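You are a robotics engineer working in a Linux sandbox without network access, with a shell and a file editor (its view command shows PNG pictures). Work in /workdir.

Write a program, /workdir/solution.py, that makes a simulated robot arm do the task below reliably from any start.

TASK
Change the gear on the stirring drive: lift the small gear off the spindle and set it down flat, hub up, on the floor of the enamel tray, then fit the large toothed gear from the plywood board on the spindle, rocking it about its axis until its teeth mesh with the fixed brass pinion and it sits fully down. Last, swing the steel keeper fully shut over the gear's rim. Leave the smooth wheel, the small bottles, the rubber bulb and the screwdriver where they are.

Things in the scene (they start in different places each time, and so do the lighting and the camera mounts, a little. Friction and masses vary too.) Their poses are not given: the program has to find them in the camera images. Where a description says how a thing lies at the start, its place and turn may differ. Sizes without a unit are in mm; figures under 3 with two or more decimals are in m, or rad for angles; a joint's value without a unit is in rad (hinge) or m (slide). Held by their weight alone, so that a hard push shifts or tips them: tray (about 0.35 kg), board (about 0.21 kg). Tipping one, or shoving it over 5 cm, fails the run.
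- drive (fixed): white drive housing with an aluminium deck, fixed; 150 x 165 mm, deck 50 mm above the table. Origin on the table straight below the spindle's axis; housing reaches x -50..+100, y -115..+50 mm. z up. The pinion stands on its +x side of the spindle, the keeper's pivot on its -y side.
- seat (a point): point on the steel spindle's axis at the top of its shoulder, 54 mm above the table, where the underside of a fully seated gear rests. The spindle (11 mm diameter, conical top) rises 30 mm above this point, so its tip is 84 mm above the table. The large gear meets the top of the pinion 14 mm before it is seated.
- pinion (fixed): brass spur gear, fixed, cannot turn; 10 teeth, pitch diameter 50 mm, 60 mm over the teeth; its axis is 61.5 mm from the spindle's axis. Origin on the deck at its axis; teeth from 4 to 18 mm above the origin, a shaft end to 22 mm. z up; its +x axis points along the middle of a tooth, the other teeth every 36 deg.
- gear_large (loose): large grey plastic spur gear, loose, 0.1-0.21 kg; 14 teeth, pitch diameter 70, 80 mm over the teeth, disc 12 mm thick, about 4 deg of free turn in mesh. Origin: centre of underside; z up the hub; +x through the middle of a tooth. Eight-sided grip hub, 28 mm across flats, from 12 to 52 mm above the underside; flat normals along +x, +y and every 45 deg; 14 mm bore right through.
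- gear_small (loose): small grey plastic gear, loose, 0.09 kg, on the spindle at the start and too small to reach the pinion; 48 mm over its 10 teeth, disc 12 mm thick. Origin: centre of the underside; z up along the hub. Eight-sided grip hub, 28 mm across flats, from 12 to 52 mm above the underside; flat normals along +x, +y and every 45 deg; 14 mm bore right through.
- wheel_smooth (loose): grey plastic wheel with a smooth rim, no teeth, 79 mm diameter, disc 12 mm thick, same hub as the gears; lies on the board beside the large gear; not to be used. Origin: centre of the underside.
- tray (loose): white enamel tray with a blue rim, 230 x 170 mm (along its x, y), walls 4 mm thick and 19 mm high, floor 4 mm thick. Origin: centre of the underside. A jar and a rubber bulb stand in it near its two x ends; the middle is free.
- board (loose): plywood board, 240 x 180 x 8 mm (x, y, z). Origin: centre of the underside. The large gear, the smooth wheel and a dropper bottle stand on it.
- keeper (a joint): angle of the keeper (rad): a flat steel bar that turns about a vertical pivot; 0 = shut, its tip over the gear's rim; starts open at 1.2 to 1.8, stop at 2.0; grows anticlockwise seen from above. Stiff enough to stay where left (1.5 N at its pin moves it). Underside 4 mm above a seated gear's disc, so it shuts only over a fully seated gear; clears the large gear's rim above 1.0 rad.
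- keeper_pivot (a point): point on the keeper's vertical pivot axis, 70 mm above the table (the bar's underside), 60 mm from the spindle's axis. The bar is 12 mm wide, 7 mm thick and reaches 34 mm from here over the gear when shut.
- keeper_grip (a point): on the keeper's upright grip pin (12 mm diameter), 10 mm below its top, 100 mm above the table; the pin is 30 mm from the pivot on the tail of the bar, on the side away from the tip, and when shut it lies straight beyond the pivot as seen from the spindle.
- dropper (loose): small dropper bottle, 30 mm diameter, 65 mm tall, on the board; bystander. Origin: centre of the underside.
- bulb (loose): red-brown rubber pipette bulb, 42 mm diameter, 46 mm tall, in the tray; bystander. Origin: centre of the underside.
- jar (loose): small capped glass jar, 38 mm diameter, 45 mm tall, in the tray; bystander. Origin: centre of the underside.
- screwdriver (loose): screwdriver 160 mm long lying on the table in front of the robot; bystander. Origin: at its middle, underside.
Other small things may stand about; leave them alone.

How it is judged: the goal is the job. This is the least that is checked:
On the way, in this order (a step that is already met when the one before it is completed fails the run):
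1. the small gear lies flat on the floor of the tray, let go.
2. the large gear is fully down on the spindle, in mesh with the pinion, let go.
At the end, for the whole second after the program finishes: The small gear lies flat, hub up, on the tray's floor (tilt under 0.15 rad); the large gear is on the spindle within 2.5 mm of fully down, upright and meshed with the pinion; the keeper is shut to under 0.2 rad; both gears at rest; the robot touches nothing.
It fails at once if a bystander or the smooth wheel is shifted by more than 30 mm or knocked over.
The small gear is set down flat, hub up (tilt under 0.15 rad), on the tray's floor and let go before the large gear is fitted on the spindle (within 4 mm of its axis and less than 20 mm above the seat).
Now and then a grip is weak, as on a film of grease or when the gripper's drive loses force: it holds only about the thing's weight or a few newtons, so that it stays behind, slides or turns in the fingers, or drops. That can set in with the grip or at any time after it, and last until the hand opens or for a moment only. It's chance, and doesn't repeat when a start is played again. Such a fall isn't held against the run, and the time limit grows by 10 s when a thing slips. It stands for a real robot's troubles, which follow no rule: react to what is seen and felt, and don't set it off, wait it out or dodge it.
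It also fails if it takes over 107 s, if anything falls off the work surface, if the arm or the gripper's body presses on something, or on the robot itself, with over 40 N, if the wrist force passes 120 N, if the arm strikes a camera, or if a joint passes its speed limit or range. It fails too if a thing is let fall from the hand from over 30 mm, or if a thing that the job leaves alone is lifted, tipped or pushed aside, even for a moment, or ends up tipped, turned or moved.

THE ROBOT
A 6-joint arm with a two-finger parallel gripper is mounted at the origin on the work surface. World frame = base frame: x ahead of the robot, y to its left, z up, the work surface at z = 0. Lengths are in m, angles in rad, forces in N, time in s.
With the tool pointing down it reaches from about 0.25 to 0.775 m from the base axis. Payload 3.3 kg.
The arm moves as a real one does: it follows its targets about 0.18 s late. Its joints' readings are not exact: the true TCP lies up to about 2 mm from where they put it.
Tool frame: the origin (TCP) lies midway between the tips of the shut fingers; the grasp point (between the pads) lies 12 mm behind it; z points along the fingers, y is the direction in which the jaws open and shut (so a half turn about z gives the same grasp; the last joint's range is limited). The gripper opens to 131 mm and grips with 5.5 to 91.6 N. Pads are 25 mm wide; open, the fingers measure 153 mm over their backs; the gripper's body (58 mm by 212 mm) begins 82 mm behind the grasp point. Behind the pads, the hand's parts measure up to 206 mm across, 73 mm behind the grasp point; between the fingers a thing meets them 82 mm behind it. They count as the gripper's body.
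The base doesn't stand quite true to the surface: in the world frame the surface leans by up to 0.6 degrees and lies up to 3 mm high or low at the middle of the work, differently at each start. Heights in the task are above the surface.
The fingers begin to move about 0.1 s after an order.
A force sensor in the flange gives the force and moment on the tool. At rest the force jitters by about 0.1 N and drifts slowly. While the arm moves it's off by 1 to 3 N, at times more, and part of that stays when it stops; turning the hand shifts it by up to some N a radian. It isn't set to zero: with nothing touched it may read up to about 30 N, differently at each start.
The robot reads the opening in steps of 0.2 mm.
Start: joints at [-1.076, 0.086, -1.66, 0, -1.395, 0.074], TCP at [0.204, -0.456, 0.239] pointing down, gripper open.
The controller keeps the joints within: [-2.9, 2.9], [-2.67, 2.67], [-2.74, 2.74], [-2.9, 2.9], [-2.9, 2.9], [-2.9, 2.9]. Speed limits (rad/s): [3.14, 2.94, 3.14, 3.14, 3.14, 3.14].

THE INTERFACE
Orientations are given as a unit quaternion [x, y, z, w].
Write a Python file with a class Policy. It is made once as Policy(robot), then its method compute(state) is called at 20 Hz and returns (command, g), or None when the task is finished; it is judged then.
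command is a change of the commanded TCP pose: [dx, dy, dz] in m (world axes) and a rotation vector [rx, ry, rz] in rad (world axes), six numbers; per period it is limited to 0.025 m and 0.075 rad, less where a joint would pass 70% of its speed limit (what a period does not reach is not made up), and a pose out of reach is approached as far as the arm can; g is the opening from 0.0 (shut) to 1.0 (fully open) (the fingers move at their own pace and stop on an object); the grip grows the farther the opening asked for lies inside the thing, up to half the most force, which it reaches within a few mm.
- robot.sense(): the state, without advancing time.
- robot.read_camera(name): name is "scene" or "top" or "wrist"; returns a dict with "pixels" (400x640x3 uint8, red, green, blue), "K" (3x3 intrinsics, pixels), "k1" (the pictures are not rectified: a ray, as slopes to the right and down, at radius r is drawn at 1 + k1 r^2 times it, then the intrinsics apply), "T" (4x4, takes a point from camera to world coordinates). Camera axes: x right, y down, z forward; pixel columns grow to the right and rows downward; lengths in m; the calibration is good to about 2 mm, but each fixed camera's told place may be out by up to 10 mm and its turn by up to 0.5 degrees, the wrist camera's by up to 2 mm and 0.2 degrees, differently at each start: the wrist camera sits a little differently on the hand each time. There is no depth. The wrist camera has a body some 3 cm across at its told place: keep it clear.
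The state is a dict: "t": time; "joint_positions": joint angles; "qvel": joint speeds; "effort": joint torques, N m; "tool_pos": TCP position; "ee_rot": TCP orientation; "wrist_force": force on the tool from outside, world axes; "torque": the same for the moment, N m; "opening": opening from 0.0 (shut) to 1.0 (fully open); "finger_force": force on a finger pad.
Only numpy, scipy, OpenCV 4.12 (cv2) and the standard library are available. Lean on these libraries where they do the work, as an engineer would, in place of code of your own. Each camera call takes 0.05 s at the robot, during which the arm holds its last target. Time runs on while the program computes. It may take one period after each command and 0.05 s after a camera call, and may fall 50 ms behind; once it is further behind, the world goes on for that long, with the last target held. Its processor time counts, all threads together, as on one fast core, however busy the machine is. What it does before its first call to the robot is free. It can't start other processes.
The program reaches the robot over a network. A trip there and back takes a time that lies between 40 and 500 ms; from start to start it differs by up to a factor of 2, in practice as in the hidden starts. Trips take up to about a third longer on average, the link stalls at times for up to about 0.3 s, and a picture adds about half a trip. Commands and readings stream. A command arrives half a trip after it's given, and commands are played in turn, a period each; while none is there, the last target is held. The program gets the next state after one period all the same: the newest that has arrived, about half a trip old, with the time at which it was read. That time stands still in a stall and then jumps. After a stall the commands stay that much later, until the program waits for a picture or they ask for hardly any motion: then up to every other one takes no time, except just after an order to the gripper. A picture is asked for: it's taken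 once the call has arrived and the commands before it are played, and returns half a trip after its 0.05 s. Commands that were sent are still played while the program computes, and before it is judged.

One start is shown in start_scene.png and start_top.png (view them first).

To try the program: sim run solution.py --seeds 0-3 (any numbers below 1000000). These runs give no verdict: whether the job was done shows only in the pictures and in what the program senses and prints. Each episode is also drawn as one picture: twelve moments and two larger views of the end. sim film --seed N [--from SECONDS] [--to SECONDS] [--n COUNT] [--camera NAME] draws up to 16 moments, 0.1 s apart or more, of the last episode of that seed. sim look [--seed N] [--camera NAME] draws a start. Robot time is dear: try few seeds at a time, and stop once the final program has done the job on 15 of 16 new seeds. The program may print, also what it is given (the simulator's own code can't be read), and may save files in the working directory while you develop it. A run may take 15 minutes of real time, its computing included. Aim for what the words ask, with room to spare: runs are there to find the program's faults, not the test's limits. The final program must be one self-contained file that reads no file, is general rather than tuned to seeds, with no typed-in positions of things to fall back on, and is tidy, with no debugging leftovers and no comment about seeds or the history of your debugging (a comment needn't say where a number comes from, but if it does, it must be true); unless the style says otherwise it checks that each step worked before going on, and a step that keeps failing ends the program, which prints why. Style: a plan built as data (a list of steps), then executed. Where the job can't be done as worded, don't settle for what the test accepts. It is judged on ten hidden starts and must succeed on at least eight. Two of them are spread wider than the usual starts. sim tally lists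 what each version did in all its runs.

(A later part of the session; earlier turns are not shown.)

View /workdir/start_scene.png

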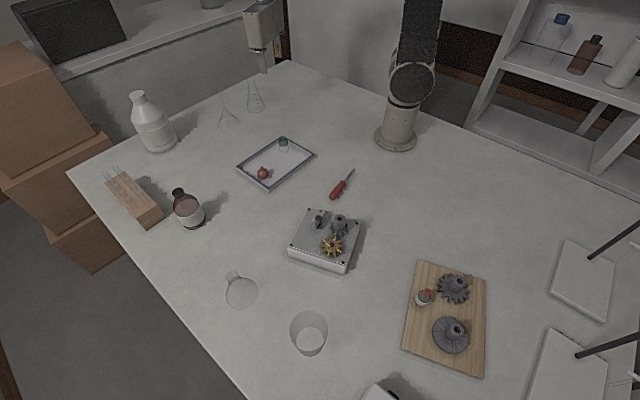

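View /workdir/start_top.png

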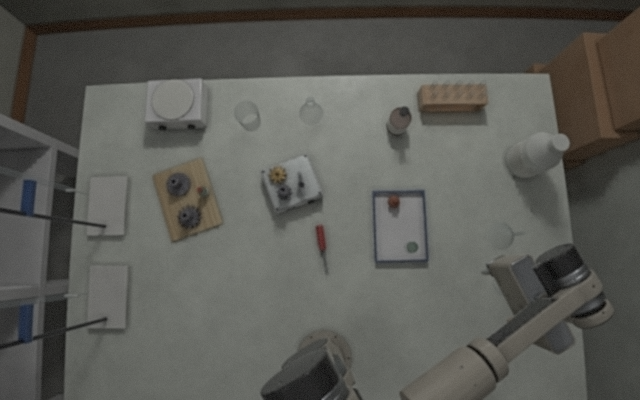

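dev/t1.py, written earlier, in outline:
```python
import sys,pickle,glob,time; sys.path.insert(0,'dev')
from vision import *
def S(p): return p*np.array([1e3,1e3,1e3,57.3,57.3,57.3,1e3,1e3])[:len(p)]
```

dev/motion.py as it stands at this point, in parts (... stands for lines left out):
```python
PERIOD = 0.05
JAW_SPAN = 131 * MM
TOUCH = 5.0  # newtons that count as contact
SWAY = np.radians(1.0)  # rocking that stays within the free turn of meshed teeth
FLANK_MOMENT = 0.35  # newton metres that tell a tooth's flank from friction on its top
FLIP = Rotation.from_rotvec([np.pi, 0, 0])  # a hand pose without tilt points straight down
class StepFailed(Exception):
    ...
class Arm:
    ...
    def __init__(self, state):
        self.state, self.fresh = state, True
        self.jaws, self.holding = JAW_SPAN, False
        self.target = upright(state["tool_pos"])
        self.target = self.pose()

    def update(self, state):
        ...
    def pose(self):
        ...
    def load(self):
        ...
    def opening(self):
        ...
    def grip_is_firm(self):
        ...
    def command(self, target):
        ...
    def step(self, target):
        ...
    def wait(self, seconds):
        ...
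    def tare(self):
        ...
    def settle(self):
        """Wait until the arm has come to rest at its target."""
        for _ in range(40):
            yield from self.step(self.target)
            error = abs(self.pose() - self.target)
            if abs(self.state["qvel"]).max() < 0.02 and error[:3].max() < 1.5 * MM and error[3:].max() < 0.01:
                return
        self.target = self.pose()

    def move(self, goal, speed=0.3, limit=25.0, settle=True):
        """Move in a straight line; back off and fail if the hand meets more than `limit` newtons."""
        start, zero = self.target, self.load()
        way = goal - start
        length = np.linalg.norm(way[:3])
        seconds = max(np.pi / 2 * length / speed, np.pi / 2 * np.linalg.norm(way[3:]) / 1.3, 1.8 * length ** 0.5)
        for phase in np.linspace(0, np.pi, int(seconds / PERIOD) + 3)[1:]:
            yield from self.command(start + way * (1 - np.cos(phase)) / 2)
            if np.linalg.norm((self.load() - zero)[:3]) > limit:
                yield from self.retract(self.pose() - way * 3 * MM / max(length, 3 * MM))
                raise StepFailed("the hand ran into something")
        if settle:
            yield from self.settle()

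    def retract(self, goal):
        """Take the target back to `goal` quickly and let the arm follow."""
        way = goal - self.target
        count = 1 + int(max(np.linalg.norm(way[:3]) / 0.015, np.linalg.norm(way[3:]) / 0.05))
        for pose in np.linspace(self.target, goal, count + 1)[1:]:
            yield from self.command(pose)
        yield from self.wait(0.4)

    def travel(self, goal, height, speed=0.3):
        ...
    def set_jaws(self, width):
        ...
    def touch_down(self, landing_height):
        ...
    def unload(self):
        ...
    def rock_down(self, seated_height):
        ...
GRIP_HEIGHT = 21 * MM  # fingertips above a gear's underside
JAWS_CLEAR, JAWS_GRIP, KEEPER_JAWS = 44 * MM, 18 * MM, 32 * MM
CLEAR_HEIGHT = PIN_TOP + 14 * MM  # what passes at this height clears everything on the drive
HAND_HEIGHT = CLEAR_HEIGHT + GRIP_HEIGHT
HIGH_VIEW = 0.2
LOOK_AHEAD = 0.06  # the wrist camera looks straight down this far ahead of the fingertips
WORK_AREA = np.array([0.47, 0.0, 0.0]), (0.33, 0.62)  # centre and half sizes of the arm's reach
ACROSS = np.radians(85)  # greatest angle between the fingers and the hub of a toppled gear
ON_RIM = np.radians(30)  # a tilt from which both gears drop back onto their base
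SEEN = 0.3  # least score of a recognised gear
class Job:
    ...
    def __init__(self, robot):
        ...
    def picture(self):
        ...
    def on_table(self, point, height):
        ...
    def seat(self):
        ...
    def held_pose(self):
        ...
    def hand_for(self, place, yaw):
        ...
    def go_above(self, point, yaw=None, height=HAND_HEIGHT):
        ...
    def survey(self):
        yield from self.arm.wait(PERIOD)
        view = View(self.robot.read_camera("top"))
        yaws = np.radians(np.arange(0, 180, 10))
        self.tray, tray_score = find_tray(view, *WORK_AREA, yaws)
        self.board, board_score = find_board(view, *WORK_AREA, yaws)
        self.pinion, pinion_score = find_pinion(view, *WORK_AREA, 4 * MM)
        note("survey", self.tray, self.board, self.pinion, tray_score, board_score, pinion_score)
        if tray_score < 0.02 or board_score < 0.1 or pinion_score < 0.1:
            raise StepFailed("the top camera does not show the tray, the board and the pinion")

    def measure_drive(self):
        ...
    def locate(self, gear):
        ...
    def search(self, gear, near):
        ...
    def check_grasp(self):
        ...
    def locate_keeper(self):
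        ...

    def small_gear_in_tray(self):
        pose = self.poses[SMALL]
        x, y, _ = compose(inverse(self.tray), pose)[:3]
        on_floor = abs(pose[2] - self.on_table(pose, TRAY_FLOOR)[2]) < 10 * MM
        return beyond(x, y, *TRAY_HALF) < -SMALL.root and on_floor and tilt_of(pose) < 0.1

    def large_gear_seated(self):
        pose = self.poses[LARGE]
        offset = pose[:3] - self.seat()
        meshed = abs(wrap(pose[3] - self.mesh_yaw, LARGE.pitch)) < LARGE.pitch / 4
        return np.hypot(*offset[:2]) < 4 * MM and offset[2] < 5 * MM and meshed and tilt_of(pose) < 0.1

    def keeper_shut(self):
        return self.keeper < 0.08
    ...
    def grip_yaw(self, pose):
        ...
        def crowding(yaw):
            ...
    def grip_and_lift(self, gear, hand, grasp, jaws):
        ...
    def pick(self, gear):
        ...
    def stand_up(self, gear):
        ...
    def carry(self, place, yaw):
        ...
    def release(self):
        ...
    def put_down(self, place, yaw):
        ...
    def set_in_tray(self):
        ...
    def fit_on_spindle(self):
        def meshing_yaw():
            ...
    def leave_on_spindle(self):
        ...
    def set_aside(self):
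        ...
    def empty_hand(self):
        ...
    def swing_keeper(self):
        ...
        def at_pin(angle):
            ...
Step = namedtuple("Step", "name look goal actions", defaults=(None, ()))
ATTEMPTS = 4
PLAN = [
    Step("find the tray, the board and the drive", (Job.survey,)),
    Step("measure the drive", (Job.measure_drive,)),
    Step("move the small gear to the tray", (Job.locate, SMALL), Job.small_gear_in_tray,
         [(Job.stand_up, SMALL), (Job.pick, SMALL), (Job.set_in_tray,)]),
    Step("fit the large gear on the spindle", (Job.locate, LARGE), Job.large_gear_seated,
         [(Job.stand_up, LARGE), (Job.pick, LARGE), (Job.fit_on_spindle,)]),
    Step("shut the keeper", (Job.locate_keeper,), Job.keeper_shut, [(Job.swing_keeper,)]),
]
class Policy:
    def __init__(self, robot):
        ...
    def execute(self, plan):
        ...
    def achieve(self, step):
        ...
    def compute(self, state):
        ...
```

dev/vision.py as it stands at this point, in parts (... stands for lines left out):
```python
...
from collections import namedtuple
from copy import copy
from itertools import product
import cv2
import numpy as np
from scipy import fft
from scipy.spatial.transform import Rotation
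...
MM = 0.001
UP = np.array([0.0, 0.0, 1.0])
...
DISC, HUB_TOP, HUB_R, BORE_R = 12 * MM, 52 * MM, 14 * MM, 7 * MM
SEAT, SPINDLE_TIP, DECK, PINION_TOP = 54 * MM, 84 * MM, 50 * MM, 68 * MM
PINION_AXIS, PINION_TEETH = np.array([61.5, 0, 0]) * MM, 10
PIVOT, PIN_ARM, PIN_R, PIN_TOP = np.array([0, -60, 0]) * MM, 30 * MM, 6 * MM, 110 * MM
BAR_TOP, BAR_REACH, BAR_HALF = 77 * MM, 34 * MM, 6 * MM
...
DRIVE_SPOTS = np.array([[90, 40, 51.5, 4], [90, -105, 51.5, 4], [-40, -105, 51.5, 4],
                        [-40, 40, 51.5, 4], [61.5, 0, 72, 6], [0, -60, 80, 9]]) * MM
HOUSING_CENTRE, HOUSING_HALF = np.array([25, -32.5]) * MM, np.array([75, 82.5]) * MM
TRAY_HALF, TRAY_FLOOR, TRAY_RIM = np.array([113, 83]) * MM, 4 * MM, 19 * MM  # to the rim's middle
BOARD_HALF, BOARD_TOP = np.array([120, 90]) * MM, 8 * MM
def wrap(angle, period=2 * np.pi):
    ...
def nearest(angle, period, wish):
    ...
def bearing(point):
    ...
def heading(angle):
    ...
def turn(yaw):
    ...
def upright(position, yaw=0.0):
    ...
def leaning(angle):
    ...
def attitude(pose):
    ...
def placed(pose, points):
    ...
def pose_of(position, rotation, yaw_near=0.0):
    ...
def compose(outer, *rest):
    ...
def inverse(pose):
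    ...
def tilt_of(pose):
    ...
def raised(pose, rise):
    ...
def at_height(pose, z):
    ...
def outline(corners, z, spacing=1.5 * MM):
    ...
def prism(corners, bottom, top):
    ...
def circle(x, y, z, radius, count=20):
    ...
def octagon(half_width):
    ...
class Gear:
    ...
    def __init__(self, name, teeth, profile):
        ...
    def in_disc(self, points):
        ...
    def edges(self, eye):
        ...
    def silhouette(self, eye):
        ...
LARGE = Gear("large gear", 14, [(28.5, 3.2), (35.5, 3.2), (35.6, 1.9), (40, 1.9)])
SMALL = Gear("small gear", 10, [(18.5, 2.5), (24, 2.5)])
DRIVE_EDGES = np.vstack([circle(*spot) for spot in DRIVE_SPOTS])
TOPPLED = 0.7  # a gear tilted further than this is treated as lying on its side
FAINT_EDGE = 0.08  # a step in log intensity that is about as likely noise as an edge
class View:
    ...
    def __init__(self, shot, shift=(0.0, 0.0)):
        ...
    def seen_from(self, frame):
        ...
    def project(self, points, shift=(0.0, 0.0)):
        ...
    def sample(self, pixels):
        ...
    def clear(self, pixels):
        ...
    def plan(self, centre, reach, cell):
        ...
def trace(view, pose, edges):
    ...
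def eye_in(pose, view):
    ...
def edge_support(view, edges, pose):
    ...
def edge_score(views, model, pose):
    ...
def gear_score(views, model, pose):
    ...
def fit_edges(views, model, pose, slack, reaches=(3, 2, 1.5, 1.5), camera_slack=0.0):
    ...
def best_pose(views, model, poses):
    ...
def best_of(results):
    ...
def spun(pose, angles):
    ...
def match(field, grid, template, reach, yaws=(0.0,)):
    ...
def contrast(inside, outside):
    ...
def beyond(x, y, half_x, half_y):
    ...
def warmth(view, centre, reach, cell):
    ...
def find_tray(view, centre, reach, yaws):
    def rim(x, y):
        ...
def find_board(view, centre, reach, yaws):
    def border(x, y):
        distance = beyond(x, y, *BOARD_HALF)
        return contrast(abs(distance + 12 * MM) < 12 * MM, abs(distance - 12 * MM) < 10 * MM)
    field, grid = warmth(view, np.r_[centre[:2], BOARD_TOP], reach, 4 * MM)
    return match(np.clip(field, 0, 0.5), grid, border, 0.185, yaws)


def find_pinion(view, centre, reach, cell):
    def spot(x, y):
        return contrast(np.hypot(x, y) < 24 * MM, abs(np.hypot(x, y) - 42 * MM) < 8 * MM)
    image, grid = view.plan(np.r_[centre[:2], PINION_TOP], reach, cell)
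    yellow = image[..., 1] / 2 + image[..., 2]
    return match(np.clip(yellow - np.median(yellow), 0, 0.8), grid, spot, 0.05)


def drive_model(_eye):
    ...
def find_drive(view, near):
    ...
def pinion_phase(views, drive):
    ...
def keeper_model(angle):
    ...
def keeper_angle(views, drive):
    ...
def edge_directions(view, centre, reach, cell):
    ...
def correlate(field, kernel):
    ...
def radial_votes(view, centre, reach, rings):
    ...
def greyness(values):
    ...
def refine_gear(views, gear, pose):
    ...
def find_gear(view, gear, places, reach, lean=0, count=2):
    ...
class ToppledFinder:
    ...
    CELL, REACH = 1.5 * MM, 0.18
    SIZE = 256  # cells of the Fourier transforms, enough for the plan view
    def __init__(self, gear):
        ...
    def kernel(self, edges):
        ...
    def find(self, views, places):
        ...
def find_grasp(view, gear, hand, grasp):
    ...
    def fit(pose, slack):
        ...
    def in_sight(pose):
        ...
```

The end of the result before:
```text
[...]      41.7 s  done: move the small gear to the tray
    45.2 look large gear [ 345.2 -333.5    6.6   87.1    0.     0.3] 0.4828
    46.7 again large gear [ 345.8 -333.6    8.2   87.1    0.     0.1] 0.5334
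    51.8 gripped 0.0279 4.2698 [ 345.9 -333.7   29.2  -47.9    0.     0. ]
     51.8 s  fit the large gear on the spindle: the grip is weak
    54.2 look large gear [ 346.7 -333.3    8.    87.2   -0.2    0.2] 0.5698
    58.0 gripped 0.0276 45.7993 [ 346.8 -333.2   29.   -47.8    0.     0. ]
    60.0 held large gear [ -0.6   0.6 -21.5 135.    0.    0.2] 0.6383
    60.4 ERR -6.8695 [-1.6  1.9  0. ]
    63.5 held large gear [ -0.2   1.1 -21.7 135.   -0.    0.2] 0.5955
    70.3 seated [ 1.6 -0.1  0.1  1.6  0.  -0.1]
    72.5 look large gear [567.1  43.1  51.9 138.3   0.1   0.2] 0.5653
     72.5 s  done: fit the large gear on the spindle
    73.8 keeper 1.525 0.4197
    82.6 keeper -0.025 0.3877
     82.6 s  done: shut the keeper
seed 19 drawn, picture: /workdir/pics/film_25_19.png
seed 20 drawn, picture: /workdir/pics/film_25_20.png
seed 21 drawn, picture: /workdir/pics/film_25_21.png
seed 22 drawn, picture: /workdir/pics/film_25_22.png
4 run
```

```bash
cd /workdir; python3 - <<'E'
s=open('dev/motion.py').read()
s=s.replace('''    def large_gear_seated(self):
''','''    def large_gear_seated(self):
        """The gear can only be this low on the spindle with its teeth between the pinion's."""
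''').replace('''        meshed = abs(wrap(pose[3] - self.mesh_yaw, LARGE.pitch)) < LARGE.pitch / 4
''','').replace(" and meshed and"," and")
s=s.replace('''come to rest at its target."""''','''come to rest at its target; returns whether it got there."""''').replace('''                return
        self.target = self.pose()
''','''                return True
        self.target = self.pose()
        return False
''')
a=s.index("    def move(self"); b=s.index("    def retract")
s=s[:a]+'''    def glide(self, goal, speed, limit=25.0):
        """Command a straight line; back off and fail if the hand meets more than `limit` newtons."""
        start, zero = self.target, self.load()
        way = goal - start
        length = np.linalg.norm(way[:3])
        seconds = max(np.pi / 2 * length / speed, np.pi / 2 * np.linalg.norm(way[3:]) / 1.3, 1.8 * length ** 0.5)
        for phase in np.linspace(0, np.pi, int(seconds / PERIOD) + 3)[1:]:
            yield from self.command(start + way * (1 - np.cos(phase)) / 2)
            if np.linalg.norm((self.load() - zero)[:3]) > limit:
                yield from self.retract(self.pose() - way * 3 * MM / max(length, 3 * MM))
                raise StepFailed("the hand ran into something")

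    def move(self, goal, speed=0.3, limit=25.0):
        """Glide to `goal` and come to rest, making up once for motion that the controller cut short."""
        for _ in range(2):
            yield from self.glide(goal, speed, limit)
            if (yield from self.settle()):
                return
        if np.linalg.norm((goal - self.target)[:3]) > 5 * MM:
            raise StepFailed("the hand does not get to its goal")

'''+s[b:]
import re
s=re.sub(r"\.move\((.*), settle=False\)",r".glide(\1)",s)
s=s.replace("find_pinion(view, *WORK_AREA, 4 * MM)","find_pinion(view, *WORK_AREA, 4 * MM, [self.tray, self.board])")
open('dev/motion.py','w').write(s)
v=open('dev/vision.py').read()
v=v.replace('''def find_pinion(view, centre, reach, cell):
''','''def find_pinion(view, centre, reach, cell, not_on=()):
    """The brass spot, leaving out the board and the tray (`not_on`), which hold warm colours too."""
''').replace('''    return match(np.clip(yellow - np.median(yellow), 0, 0.8), grid, spot, 0.05)
''','''    yellow = np.clip(yellow - np.median(yellow), 0, 0.8)
    for pose in not_on:
        x, y, _ = placed(inverse(pose), grid.reshape(-1, 3)).T
        yellow[beyond(x, y, *BOARD_HALF).reshape(yellow.shape) < 0] = 0
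    return match(yellow, grid, spot, 0.05)
''')
open('dev/vision.py','w').write(v)
E
cat > dev/final.sh <<'E'
cd /workdir; cat dev/vision.py dev/motion.py | grep -v '^ *note(' > solution.py
E
sh dev/final.sh; cat solution.py; awk 'length>120' solution.py
cat > dev/t7.py <<'E'
import sys,pickle,glob; sys.path.insert(0,'dev')
from t1 import *
orig=cv2.minMaxLoc; R=[]
def spy(r): R.append(r); return orig(r)
cv2.minMaxLoc=spy
for f in sorted(glob.glob('data/[a-e]_*')):
    L=pickle.load(open(f,'rb')); a=L['notes'][0][2]; p,s=find_pinion(View(L['shots'][0]),np.array([.47,0,0]),(.33,.62),.004,[a[1],a[2]])
    m=R[-1]; cv2.circle(m,orig(m)[3],12,-1,-1); print(f,(p-a[3])[:2]*1e3,round(s,2),round(orig(m)[1],2),'tray',round(a[4],2))
E
python3 dev/t7.py
```

```text
"""Change the gear on the stirring drive.

The top camera gives rough places; the wrist camera gives exact poses by fitting the parts' edges;
heights are found by touch. PLAN, near the end, lists the steps. Each step looks, stops if its goal
is met, and otherwise acts and looks again, which also recovers from a gear that has slipped.

A pose is [x, y, z, yaw, tilt about x, tilt about y] in the world frame.
"""
from collections import namedtuple
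from copy import copy
from itertools import product

import cv2
import numpy as np
from scipy import fft
from scipy.spatial.transform import Rotation

cv2.setNumThreads(1)

MM = 0.001
UP = np.array([0.0, 0.0, 1.0])

# Geometry of the parts; places on the drive are in the drive's frame.
DISC, HUB_TOP, HUB_R, BORE_R = 12 * MM, 52 * MM, 14 * MM, 7 * MM
SEAT, SPINDLE_TIP, DECK, PINION_TOP = 54 * MM, 84 * MM, 50 * MM, 68 * MM
PINION_AXIS, PINION_TEETH = np.array([61.5, 0, 0]) * MM, 10
PIVOT, PIN_ARM, PIN_R, PIN_TOP = np.array([0, -60, 0]) * MM, 30 * MM, 6 * MM, 110 * MM
BAR_TOP, BAR_REACH, BAR_HALF = 77 * MM, 34 * MM, 6 * MM
# Dark round heads on the drive (x, y, z, radius): deck screws, pinion shaft, pivot cap.
DRIVE_SPOTS = np.array([[90, 40, 51.5, 4], [90, -105, 51.5, 4], [-40, -105, 51.5, 4],
                        [-40, 40, 51.5, 4], [61.5, 0, 72, 6], [0, -60, 80, 9]]) * MM
HOUSING_CENTRE, HOUSING_HALF = np.array([25, -32.5]) * MM, np.array([75, 82.5]) * MM
TRAY_HALF, TRAY_FLOOR, TRAY_RIM = np.array([113, 83]) * MM, 4 * MM, 19 * MM  # to the rim's middle
BOARD_HALF, BOARD_TOP = np.array([120, 90]) * MM, 8 * MM


# ---------------------------------------------------------------------------- poses

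def wrap(angle, period=2 * np.pi):
    return (angle + period / 2) % period - period / 2


def nearest(angle, period, wish):
    """The angle closest to `wish` that differs from `angle` by whole periods."""
    return wish + wrap(angle - wish, period)


def bearing(point):
    return np.arctan2(point[1], point[0])


def heading(angle):
    return np.stack([np.cos(angle), np.sin(angle), np.zeros_like(angle)], -1)


def turn(yaw):
    return Rotation.from_rotvec(yaw * UP)


def upright(position, yaw=0.0):
    return np.r_[position, yaw, 0.0, 0.0]


def leaning(angle):
    """A turn about y that leans the z axis towards +x."""
    return np.r_[np.zeros(5), angle]


def attitude(pose):
    return Rotation.from_rotvec([pose[4], pose[5], 0.0]) * turn(pose[3])


def placed(pose, points):
    return attitude(pose).apply(points) + pose[:3]


def pose_of(position, rotation, yaw_near=0.0):
    """Split a rotation into a yaw and the tilt that follows it."""
    axis = rotation.apply(UP)
    tilt = np.cross(UP, axis) / np.sinc(np.arccos(np.clip(axis[2], -0.9999, 1)) / np.pi)
    yaw = (Rotation.from_rotvec(-tilt) * rotation).as_rotvec()[2]
    return np.r_[position, yaw_near + wrap(yaw - yaw_near), tilt[:2]]


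def compose(outer, *rest):
    """Chain poses, each given in the frame of the one before."""
    for inner in rest:
        outer = pose_of(placed(outer, inner[:3]), attitude(outer) * attitude(inner), outer[3] + inner[3])
    return outer


def inverse(pose):
    back = attitude(pose).inv()
    return pose_of(-back.apply(pose[:3]), back, -pose[3])


def tilt_of(pose):
    return np.hypot(pose[4], pose[5])


def raised(pose, rise):
    return pose + [0, 0, rise, 0, 0, 0]


def at_height(pose, z):
    return raised(pose, z - pose[2])


# ---------------------------------------------------------------------------- edge models

def outline(corners, z, spacing=1.5 * MM):
    """Samples of a closed anticlockwise polygon, as rows of point and tangent."""
    rows = []
    for a, b in zip(corners, np.roll(corners, -1, 0)):
        length = np.linalg.norm(b - a)
        count = int(round(length / spacing))
        rows += [[*(a + (b - a) * (i + 0.5) / count), z, *(b - a) / length, 0] for i in range(count)]
    return np.array(rows)


def prism(corners, bottom, top):
    """Samples of a prism's edges, as rows of point, tangent and the two adjoining faces' normals."""
    rows = []
    for z, cap in ((bottom, -UP), (top, UP)):
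        rows += [[*edge, *np.cross(edge[3:], UP), *cap] for edge in outline(corners, z)]
    sides = np.cross(np.c_[np.roll(corners, -1, 0) - corners, np.zeros(len(corners))], UP)
    for corner, before, after in zip(corners, np.roll(sides, 1, 0), sides):
        rows += [[*corner, z, *UP, *before, *after] for z in np.arange(bottom + MM, top, 1.5 * MM)]
    return np.array(rows)


def circle(x, y, z, radius, count=20):
    angles = np.arange(count) * 2 * np.pi / count
    return np.hstack([[x, y, z] + radius * heading(angles), heading(angles + np.pi / 2)])


def octagon(half_width):
    return heading((np.arange(8) + 0.5) * np.pi / 4)[:, :2] * half_width / np.cos(np.pi / 8)


class Gear:
    """A gear's shape; `profile` runs up one flank of a tooth as (radius, half width) in mm."""

    def __init__(self, name, teeth, profile):
        self.name, self.teeth, self.pitch = name, teeth, 2 * np.pi / teeth
        self.profile = np.array(profile) * MM
        self.root, self.radius = self.profile[[0, -1], 0]
        tooth = np.vstack([self.profile * [1, -1], self.profile[::-1]])
        tooth = np.c_[tooth, np.zeros(len(tooth))]
        corners = np.vstack([turn(i * self.pitch).apply(tooth)[:, :2] for i in range(teeth)])
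        self.rim = outline(corners, DISC)
        self.hub = np.vstack([outline(octagon(HUB_R), HUB_TOP), outline(octagon(BORE_R), HUB_TOP)])
        self.creases = np.vstack([prism(corners, 0, DISC), prism(octagon(HUB_R), DISC, HUB_TOP)])
        self.lying_tilt = np.pi / 2 + np.arctan2(self.radius - HUB_R, HUB_TOP - DISC)

    def in_disc(self, points):
        radius = np.hypot(points[..., 0], points[..., 1])
        angle = wrap(np.arctan2(points[..., 1], points[..., 0]), self.pitch)
        half = np.interp(radius, *self.profile.T, left=1.0, right=-1.0)
        return abs(radius * np.sin(angle)) < half

    def edges(self, eye):
        """The hub's top edges and the disc's silhouette, seen from `eye` in the gear's frame."""
        rim = self.rim.copy()
        facing = (np.cross(rim[:, 3:], UP) * (eye - rim[:, :3])).sum(1) > 0
        rim[facing, 2] = 0.0
        rays = (eye - rim[:, :3]) / (eye[2] - rim[:, 2:3])
        rise = np.linspace(0.25, 1, 4)[:, None, None]
        low = rim[:, :3] + rays * rise * DISC
        high = rim[:, :3] + rays * (DISC + rise * (HUB_TOP - DISC) - rim[:, 2:3])
        hidden = facing & self.in_disc(low).any(0)
        hidden |= (np.hypot(high[..., 0], high[..., 1]) < HUB_R + 2 * MM).any(0)
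        return np.vstack([self.hub, rim[~hidden]])

    def silhouette(self, eye):
        """The outline of the whole gear from any side."""
        rays = eye - self.creases[:, :3]
        turning = (rays * self.creases[:, 6:9]).sum(1) * (rays * self.creases[:, 9:]).sum(1) < 0
        edges, rays = self.creases[turning, :6], rays[turning] / np.linalg.norm(rays[turning], axis=1, keepdims=True)
        path = edges[:, :3] + rays * np.arange(-40.5, 41, 3)[:, None, None] * MM
        z, in_hub = path[..., 2], np.hypot(path[..., 0], path[..., 1]) < HUB_R - 0.5 * MM
        solid = (z > 0) & ((in_hub & (z < HUB_TOP)) | (self.in_disc(path) & (z < DISC)))
        return edges[solid.sum(0) < 2]


LARGE = Gear("large gear", 14, [(28.5, 3.2), (35.5, 3.2), (35.6, 1.9), (40, 1.9)])
SMALL = Gear("small gear", 10, [(18.5, 2.5), (24, 2.5)])
DRIVE_EDGES = np.vstack([circle(*spot) for spot in DRIVE_SPOTS])


# ---------------------------------------------------------------------------- vision

TOPPLED = 0.7  # a gear tilted further than this is treated as lying on its side
FAINT_EDGE = 0.08  # a step in log intensity that is about as likely noise as an edge


class View:
    """A picture with its calibration; `shift` corrects the camera's place along its own axes."""

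    def __init__(self, shot, shift=(0.0, 0.0)):
        self.K, self.k1, pose = np.asarray(shot["K"]), shot["k1"], np.asarray(shot["T"])
        self.axes = pose[:3, :3]
        self.eye = pose[:3, 3] + self.axes[:, :2] @ shift
        red, green, blue = np.log(shot["pixels"].astype(np.float32) + 12).transpose(2, 0, 1)
        # Channels: brightness, warmth and greenness; the last two hardly change in a shadow.
        image = np.dstack([(red + green + blue) / 3, 2 * (red - blue), 2 * green - red - blue])
        self.image = cv2.GaussianBlur(image, (0, 0), 0.7)
        self.brightness = np.percentile(image[:270:4, ::4, 0], 60)  # of the table

    def seen_from(self, frame):
        """The same picture, with `frame` taking the place of the world."""
        view = copy(self)
        view.eye, view.axes = eye_in(frame, self), attitude(frame).inv().as_matrix() @ self.axes
        return view

    def project(self, points, shift=(0.0, 0.0)):
        local = (points - self.eye) @ self.axes
        slope = (local[..., :2] - shift) / np.maximum(local[..., 2:], 0.01)
        square = np.minimum((slope ** 2).sum(-1, keepdims=True), 4.0)
        return slope * (1 + self.k1 * square) * self.K.diagonal()[:2] + self.K[:2, 2]

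    def sample(self, pixels):
        return cv2.remap(self.image, pixels.astype(np.float32), None, cv2.INTER_CUBIC,
                         borderMode=cv2.BORDER_REPLICATE)

    def clear(self, pixels):
        """Which pixels of a wrist picture are in the frame and not behind the gripper's body."""
        return ((pixels > 3) & (pixels < [636, self.K[1, 2] + 0.22 * self.K[1, 1]])).all(-1)

    def plan(self, centre, reach, cell):
        """The level plane through `centre` as seen from straight above, and its grid points."""
        xs, ys = (np.arange(-round(r / cell), round(r / cell) + 1) * cell for r in np.broadcast_to(reach, 2))
        grid = centre + np.stack(np.broadcast_arrays(xs[None], ys[:, None], 0.0), -1)
        return self.sample(self.project(grid)), grid


def trace(view, pose, edges):
    """Project model edges: which are in sight, their pixels and their normals in the picture."""
    pixels = view.project(placed(pose, edges[:, :3]))
    along = view.project(placed(pose, edges[:, :3] + 0.1 * MM * edges[:, 3:])) - pixels
    normals = along[:, ::-1] * [1, -1] / (np.linalg.norm(along, axis=1, keepdims=True) + 1e-12)
    return view.clear(pixels), pixels, normals


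def eye_in(pose, view):
    return attitude(pose).inv().apply(view.eye - pose[:3])


def edge_support(view, edges, pose):
    """For each edge sample in sight: its height in the model, and from -1 to 1 how well it shows."""
    seen, pixels, normals = trace(view, pose, edges)
    steps = np.stack([normals, -normals, normals[:, ::-1] * [1, -1], normals[:, ::-1] * [-1, 1]], 1)
    values = view.sample(pixels[:, None] + 0.8 * steps)[seen]
    across = ((values[:, 0] - values[:, 1]) ** 2).sum(1)
    along = ((values[:, 2] - values[:, 3]) ** 2).sum(1)
    return edges[seen, 2], (across - along) / (across + along + FAINT_EDGE ** 2)


def edge_score(views, model, pose):
    """How well the pictures show the model at this pose, from about 0 to 1."""
    support = np.concatenate([edge_support(view, model(eye_in(pose, view)), pose)[1] for view in views])
    return support.sum() / (len(support) + 1)


def gear_score(views, model, pose):
    """Like edge_score, but both the hub and the teeth have to show, since all hubs look alike."""
    height, support = np.hstack([edge_support(view, model(eye_in(pose, view)), pose) for view in views])
    hub, teeth = (max(support[part].sum() / (part.sum() + 5), 0) for part in (height > DISC, height <= DISC))
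    return np.sqrt(hub * teeth)


def fit_edges(views, model, pose, slack, reaches=(3, 2, 1.5, 1.5), camera_slack=0.0):
    """Pull a model onto the edges in the pictures.

    `slack` is the uncertainty of each pose number and `reaches` the search distance of each round,
    in pixels. Returns the pose followed by the camera's sideways shift.
    """
    start, scale = np.r_[pose, 0.0, 0.0], np.r_[slack, camera_slack, camera_slack]
    change = np.zeros(8)
    for reach in reaches:
        now = start + change * scale
        rows, gaps, weights = [np.eye(8)], [-change], [np.ones(8)]
        offsets = np.arange(-reach - 0.75, reach + 0.76, 0.25)
        for view in views:
            edges = model(eye_in(now, view))
            seen, _, normals = trace(view, now, edges)
            if not seen.any():
                continue
            points, normals = edges[seen, :3], normals[seen]
            pixels = [view.project(placed(x, points), x[6:]) for x in [now, *(now + 0.01 * np.diag(scale))]]
            values = view.sample(pixels[0][:, None] + offsets[:, None] * normals[:, None])
            strength = np.linalg.norm(values[:, 6:] - values[:, :-6], axis=2)
            peak = (strength * np.exp(-0.2 * (offsets[3:-3] / reach) ** 2)).argmax(1)
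            gap, strength = offsets[3:-3][peak], strength[np.arange(len(peak)), peak]
            rows.append(((np.array(pixels[1:]) - pixels[0]) * normals).sum(2).T / 0.01)
            gaps.append(gap)
            weights.append((abs(gap) < reach) * strength ** 2 / (strength ** 2 + FAINT_EDGE ** 2))
        rows, gaps, weights = np.vstack(rows), np.concatenate(gaps), np.concatenate(weights)
        step = np.zeros(8)
        for width in (reach, 0.5 * reach, 0.3 * reach):
            robust = weights / (1 + ((rows @ step - gaps) / width) ** 2)
            robust[:8] = 1.0
            step = np.linalg.solve(rows.T * robust @ rows, rows.T * robust @ gaps)
        change += step
    return start + change * scale


def best_pose(views, model, poses):
    return max(poses, key=lambda pose: edge_score(views, model, pose))


def best_of(results):
    """The best of some (pose, score) pairs."""
    return max(results, key=lambda result: result[1])


def spun(pose, angles):
    return [pose + [0, 0, 0, angle, 0, 0] for angle in angles]


def match(field, grid, template, reach, yaws=(0.0,)):
    """Best place and yaw of template(x, y) in a plan view; returns (pose, score)."""
    cell = grid[0, 1, 0] - grid[0, 0, 0]
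    axis = np.arange(-round(reach / cell), round(reach / cell) + 1) * cell
    x, y = np.meshgrid(axis, axis)
    best = None, -np.inf
    for yaw in yaws:
        c, s = np.cos(yaw), np.sin(yaw)
        response = cv2.filter2D(field, -1, template(c * x + s * y, c * y - s * x), borderType=cv2.BORDER_CONSTANT)
        _, score, _, (col, row) = cv2.minMaxLoc(response)
        if score > best[1]:
            best = upright(grid[row, col], yaw), score
    return best


def contrast(inside, outside):
    return (inside / inside.sum() - outside / outside.sum()).astype(np.float32)


def beyond(x, y, half_x, half_y):
    return np.maximum(abs(x) - half_x, abs(y) - half_y)


def warmth(view, centre, reach, cell):
    image, grid = view.plan(centre, reach, cell)
    return image[..., 1] - np.median(image[..., 1]), grid


def find_tray(view, centre, reach, yaws):
    def rim(x, y):
        distance = abs(beyond(x, y, *TRAY_HALF))
        return contrast(distance < 4.5 * MM, abs(distance - 16 * MM) < 5 * MM)
< truncated lines 353-830 >
...   views = [View(shot, fitted[6:]) for shot in shots]
        if min(edge_score([view], drive_model, fitted[:6]) for view in views) < 0.4:
            raise StepFailed("the drive is not recognised")
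        self.drive, self.camera_shift = fitted[:6], fitted[6:]
        # A gap of the large gear has to face the pinion's nearest tooth.
        tooth = wrap(pinion_phase(views, self.drive) - np.pi, 2 * np.pi / PINION_TEETH)
        self.mesh_yaw = self.drive[3] - tooth * PINION_TEETH / LARGE.teeth + LARGE.pitch / 2
        top_camera_error = (placed(self.drive, PINION_AXIS) - self.pinion[:3])[:2]
        self.tray[:2] += top_camera_error
        self.board[:2] += top_camera_error
        self.expected = {SMALL: ([self.seat()], 10 * MM), LARGE: ([self.on_table(self.board, BOARD_TOP)], 0.12)}

    def locate(self, gear):
        """Find a gear where it was left or, failing that, around that place."""
        yield from self.empty_hand()
        places, reach = self.expected[gear]
        pose, score = None, 0.0
        if reach:
            yield from self.go_above(places[0])
            first = self.picture()
            pose, score = find_gear(first, gear, places, reach, count=3 if reach > 0.05 else 1)
            if score > SEEN and np.linalg.norm(pose[:2] - first.eye[:2]) > 30 * MM:
                yield from self.go_above(pose)
                pose, score = refine_gear([first, self.picture()], gear, pose)
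        if score < SEEN:
            pose = yield from self.search(gear, places[0])
        self.poses[gear], self.expected[gear] = pose, ([pose[:3]], 20 * MM)
        if gear is LARGE and self.board_spot is None:
            self.board_spot = pose[:3]

    def search(self, gear, near):
        """Look from two sides for a fallen gear, upright or not, on the table or on the drive."""
        views, places = [], [self.on_table(near, BOARD_TOP)]
        if np.linalg.norm(near[:2] - self.drive[:2]) < 0.25:
            places.append(self.on_table(near, SEAT + 5 * MM))
        for swing in (0.6, -0.6):
            yield from self.go_above(near, bearing(near) + swing, HIGH_VIEW)
            views.append(self.picture())
        pose, score = best_of(refine_gear(views, gear, find_gear(view, gear, places, 0.17, lean=24)[0])
                              for view in views)
        if score < SEEN:
            pose, score = best_of([(pose, score), self.toppled[gear].find(views, places)])
        if score < 0.8 * SEEN:
            raise StepFailed(f"the {gear.name} is nowhere to be seen")
        return pose

    def check_grasp(self):
        """Measure how the gear sits in the fingers."""
        grasp, score = find_grasp(self.picture(), self.gear, self.arm.pose(), self.grasp)
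        yield from self.arm.wait(PERIOD)
        if score < 0.6 * SEEN:
            raise StepFailed(f"the {self.gear.name} does not sit right in the fingers")
        self.grasp = grasp

    def locate_keeper(self):
        yield from self.empty_hand()
        yield from self.go_above(placed(self.drive, PIVOT))
        self.keeper, score = keeper_angle([self.picture()], self.drive)
        if score < 0.15:
            raise StepFailed("the keeper is not recognised")

    # Goals

    def small_gear_in_tray(self):
        pose = self.poses[SMALL]
        x, y, _ = compose(inverse(self.tray), pose)[:3]
        on_floor = abs(pose[2] - self.on_table(pose, TRAY_FLOOR)[2]) < 10 * MM
        return beyond(x, y, *TRAY_HALF) < -SMALL.root and on_floor and tilt_of(pose) < 0.1

    def large_gear_seated(self):
        """The gear can only be this low on the spindle with its teeth between the pinion's."""
        pose = self.poses[LARGE]
        offset = pose[:3] - self.seat()
        return np.hypot(*offset[:2]) < 4 * MM and offset[2] < 5 * MM and tilt_of(pose) < 0.1

    def keeper_shut(self):
        return self.keeper < 0.08

    # Handling

    def grip_yaw(self, pose):
        """The yaw at which the jaws meet two flats of the hub and keep clear of other things."""
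        wish = bearing(pose)
        if np.linalg.norm(pose[:2] - self.drive[:2]) < 10 * MM:
            return nearest(pose[3], np.pi / 4, nearest(self.drive[3], np.pi, wish))
        x, y = (grid.ravel() for grid in np.meshgrid(np.arange(-20, 21, 5), np.r_[-60:-19:4, 20:61:4]))
        fingers = np.c_[x, y, np.full(len(x), 45)] * MM

        def crowding(yaw):
            points = placed(upright(pose[:3], yaw), fingers)
            greenness = self.view.sample(self.view.project(points)[None])[0, :, 2]
            crowded = abs(greenness - np.median(greenness)) > 0.25  # caps, bulb and handle are coloured
            local = placed(inverse(self.drive), points)
            if pose[2] < self.drive[2] + DECK / 2:
                crowded |= beyond(*(local[:, :2] - HOUSING_CENTRE).T, *HOUSING_HALF) < 10 * MM
            crowded |= np.linalg.norm((local - PIVOT - PIN_ARM * heading(0.0))[:, :2], axis=1) < 20 * MM
            return crowded.mean() + 0.02 * abs(yaw - wish)
        return min(nearest(pose[3], np.pi / 4, wish) + np.arange(-2, 3) * np.pi / 4, key=crowding)

    def grip_and_lift(self, gear, hand, grasp, jaws):
        """Come down the fingers' axis to `hand`, close on the hub and lift the gear clear."""
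        arm, above = self.arm, compose(hand, upright(45 * MM * UP))
        arm.jaws = jaws
        yield from arm.travel(above, max(above[2], CLEAR_HEIGHT))
        yield from arm.move(hand, 0.06, 12.0)
        yield from arm.set_jaws(JAWS_GRIP)
        if not 2 * HUB_R - 2 * MM < arm.opening() < 2 * HUB_R + 9 * MM:
            raise StepFailed("the fingers did not close on the hub")
        if not arm.grip_is_firm():
            raise StepFailed("the grip is weak")
        arm.holding, self.gear, self.grasp = True, gear, grasp
        yield from arm.glide(raised(arm.target, 35 * MM), 0.06)
        yield from arm.move(upright([*arm.target[:2], HAND_HEIGHT], hand[3]))

    def pick(self, gear):
        pose = self.poses[gear]
        if tilt_of(pose) > TOPPLED:
            raise StepFailed(f"the {gear.name} lies on its side")
        hand = compose(pose, upright(GRIP_HEIGHT * UP))
        hand[3] = self.grip_yaw(pose)
        if tilt_of(hand) < 0.07:
            hand = upright(placed(hand, 15 * MM * UP) - 15 * MM * UP, hand[3])
        yield from self.grip_and_lift(gear, hand, upright(-GRIP_HEIGHT * UP, pose[3] - hand[3]), JAWS_CLEAR)
        yield from self.check_grasp()
        if not self.arm.grip_is_firm() or self.grasp[2] < -GRIP_HEIGHT - 6 * MM:
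            yield from self.put_down(pose[:3], hand[3])
            raise StepFailed("the grip was giving way, so the gear was put back")

    def stand_up(self, gear):
        """If the gear has toppled, take it across its hub and stand it on a free spot."""
        pose = self.poses[gear]
        if tilt_of(pose) <= TOPPLED:
            return
        across = min(tilt_of(pose), ACROSS)
        yaw = bearing(pose) + np.clip(wrap(bearing(attitude(pose).apply(UP)) - bearing(pose)), -2.7, 2.7)
        on_hub, past_axis = upright(34 * MM * UP), upright(-6 * MM * UP)
        hand = compose(upright(placed(pose, on_hub[:3]), yaw), leaning(tilt_of(pose) - across), past_axis)
        grasp = compose(inverse(past_axis), leaning(across), inverse(on_hub))
        yield from self.grip_and_lift(gear, hand, grasp, JAWS_CLEAR + 8 * MM)
        yield from self.set_aside()
        yield from self.locate(gear)

    def carry(self, place, yaw):
        """Bring the held gear above `place` and see again how it sits."""
        goal = self.hand_for(np.r_[place[:2], CLEAR_HEIGHT], yaw)
        yield from self.arm.travel(goal, goal[2], 0.25)
        yield from self.check_grasp()

    def release(self):
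        self.arm.holding = False
        yield from self.arm.set_jaws(JAWS_CLEAR)
        self.gear = None

    def put_down(self, place, yaw):
        """Lower the held gear to `place`, feeling for the last of the way, and let go."""
        landed = self.hand_for(place, yaw)
        yield from self.arm.move(raised(landed, 25 * MM), 0.15, 15.0)
        yield from self.arm.touch_down(landed[2])
        self.expected[self.gear] = [place], 30 * MM
        yield from self.release()

    def set_in_tray(self):
        yaw = nearest(self.tray[3], np.pi, bearing(self.tray))
        yield from self.carry(self.tray, yaw)
        self.tray, _ = find_tray(self.view, self.tray, 0.16, self.tray[3] + np.radians(np.arange(-9, 10, 3)))
        yield from self.put_down(self.on_table(self.tray, TRAY_FLOOR), yaw)

    def fit_on_spindle(self):
        def meshing_yaw():
            return nearest(self.mesh_yaw - self.grasp[3], LARGE.pitch, facing_pinion)
        facing_pinion = nearest(self.drive[3], np.pi, bearing(self.drive))
        yield from self.carry(self.seat(), meshing_yaw())
        seated = self.hand_for(self.seat(), meshing_yaw())
        yield from self.arm.move(raised(seated, SPINDLE_TIP - SEAT + 5 * MM), 0.12, 15.0)
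        yield from self.arm.rock_down(seated[2])
        yield from self.leave_on_spindle()

    def leave_on_spindle(self):
        self.expected[self.gear] = [self.seat(), self.seat() + (PINION_TOP - SEAT) * UP], 10 * MM
        yield from self.release()

    def set_aside(self):
        """Put the held gear on a spot known to be free: the tray's middle or its place on the board."""
        place = self.board_spot if self.gear is LARGE else self.on_table(self.tray, TRAY_FLOOR)
        yaw = nearest((self.board if self.gear is LARGE else self.tray)[3], np.pi, bearing(place))
        if tilt_of(self.grasp) > TOPPLED:  # the hand leans towards the open middle of the table
            yaw = bearing(place) + 1.2 * np.sign(place[1])
        above = self.hand_for(np.r_[place[:2], CLEAR_HEIGHT + 10 * MM], yaw)
        yield from self.arm.travel(above, above[2], 0.25)
        yield from self.put_down(place, yaw)

    def empty_hand(self):
        """After a failure: note where a gear was lost, or put a held one down where that is safe."""
        if self.arm.holding:
            offset = self.held_pose()[:3] - self.seat()
            on_spindle = np.hypot(*offset[:2]) < 6 * MM and offset[2] < SPINDLE_TIP - SEAT - 6 * MM
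            yield from self.leave_on_spindle() if on_spindle else self.set_aside()
            return
        if self.gear:
            lost_at = self.held_pose()[:3]
            if np.linalg.norm(lost_at[:2] - self.poses[self.gear][:2]) > 20 * MM:
                self.expected[self.gear] = [lost_at], None
            self.gear = None
        if self.arm.jaws < KEEPER_JAWS:
            yield from self.arm.set_jaws(JAWS_CLEAR)

    def swing_keeper(self):
        """Take the pin loosely between the pads and lead it round the pivot to the stop."""
        arm = self.arm
        halfway = self.keeper / 2
        shut_yaw = nearest(self.drive[3] - np.pi / 2 + halfway, np.pi, bearing(self.drive)) - halfway

        def at_pin(angle):
            pin = PIVOT + PIN_ARM * heading(angle - np.pi / 2) + (PIN_TOP - 17 * MM) * UP
            return upright(placed(self.drive, pin), shut_yaw + angle)
        arm.jaws = KEEPER_JAWS
        yield from arm.move(raised(at_pin(self.keeper), 30 * MM))
        yield from arm.move(at_pin(self.keeper), 0.06, 12.0)
        yield from arm.set_jaws(2 * PIN_R + 1.5 * MM)
        zero, angle = (yield from arm.tare()), self.keeper
        while angle > -0.1:
            angle -= 0.04 if angle > 0.25 else 0.015
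            yield from arm.step(at_pin(angle))
            if np.linalg.norm((arm.load() - zero)[:3]) > 12.0:
                break
        else:
            yield from arm.wait(0.4)
        yield from arm.retract(arm.pose())
        yield from arm.set_jaws(KEEPER_JAWS)


# ---------------------------------------------------------------------------- the plan

# `look` and each of `actions` is a Job method with its arguments. A step without a `goal` is done
# once its look has succeeded.
Step = namedtuple("Step", "name look goal actions", defaults=(None, ()))
ATTEMPTS = 4

PLAN = [
    Step("find the tray, the board and the drive", (Job.survey,)),
    Step("measure the drive", (Job.measure_drive,)),
    Step("move the small gear to the tray", (Job.locate, SMALL), Job.small_gear_in_tray,
         [(Job.stand_up, SMALL), (Job.pick, SMALL), (Job.set_in_tray,)]),
    Step("fit the large gear on the spindle", (Job.locate, LARGE), Job.large_gear_seated,
         [(Job.stand_up, LARGE), (Job.pick, LARGE), (Job.fit_on_spindle,)]),
    Step("shut the keeper", (Job.locate_keeper,), Job.keeper_shut, [(Job.swing_keeper,)]),
]


class Policy:
    def __init__(self, robot):
        self.job = Job(robot)
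        self.arm = self.job.arm
        self.commands = self.execute(PLAN)

    def execute(self, plan):
        for step in plan:
            failure = yield from self.achieve(step)
            if failure:
                print(f"Giving up: could not {step.name}: {failure}.")
                return
            print(f"{self.arm.state['t']:5.1f} s  done: {step.name}")

    def achieve(self, step):
        """Look and act until the step's goal is seen to be met; returns the reason if it never is."""
        failure = None
        for attempts_left in range(ATTEMPTS, -1, -1):
            try:
                yield from step.look[0](self.job, *step.look[1:])
                if step.goal is None or step.goal(self.job):
                    return None
                if attempts_left:
                    failure = "the result does not look right"
                    for action, *arguments in step.actions:
                        yield from action(self.job, *arguments)
                        if step.goal(self.job):
                            return None
            except StepFailed as error:
                failure = str(error)
                print(f"{self.arm.state['t']:5.1f} s  {step.name}: {failure}")
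        return failure

    def compute(self, state):
        self.arm.update(state)
        command = next(self.commands, None)
        return None if command is None else (command, self.arm.jaws / JAW_SPAN)
data/a_20b3.pkl [0. 0.] 0.47 0.16 tray 0.17
data/a_c623.pkl [0. 0.] 0.48 0.22 tray 0.15
data/b_03d5.pkl [0. 0.] 0.31 0.12 tray 0.07
data/b_0b42.pkl [0. 0.] 0.44 0.09 tray 0.15
data/b_1f25.pkl [0. 0.] 0.52 0.19 tray 0.17
data/b_37b8.pkl [0. 0.] 0.42 0.17 tray 0.13
data/b_5a4d.pkl [0. 0.] 0.49 0.18 tray 0.17
data/b_d23e.pkl [0. 0.] 0.42 0.14 tray 0.13
data/c_052b.pkl [0. 0.] 0.46 0.17 tray 0.13
data/c_8055.pkl [0. 0.] 0.51 0.17 tray 0.16
data/c_b0e6.pkl [0. 0.] 0.4 0.08 tray 0.12
data/c_c98f.pkl [0. 0.] 0.44 0.21 tray 0.11
data/d_290d.pkl [0. 0.] 0.43 0.15 tray 0.12
data/d_7987.pkl [0. 0.] 0.37 0.19 tray 0.11
data/d_ca23.pkl [0. 0.] 0.5 0.21 tray 0.19
data/d_d554.pkl [0. 0.] 0.4 0.14 tray 0.1
data/e_0461.pkl [0. 0.] 0.48 0.18 tray 0.18
data/e_3761.pkl [0. 0.] 0.42 0.11 tray 0.14
data/e_5332.pkl [0. 0.] 0.41 0.12 tray 0.08
data/e_fb5c.pkl [0. 0.] 0.36 0.08 tray 0.16
```

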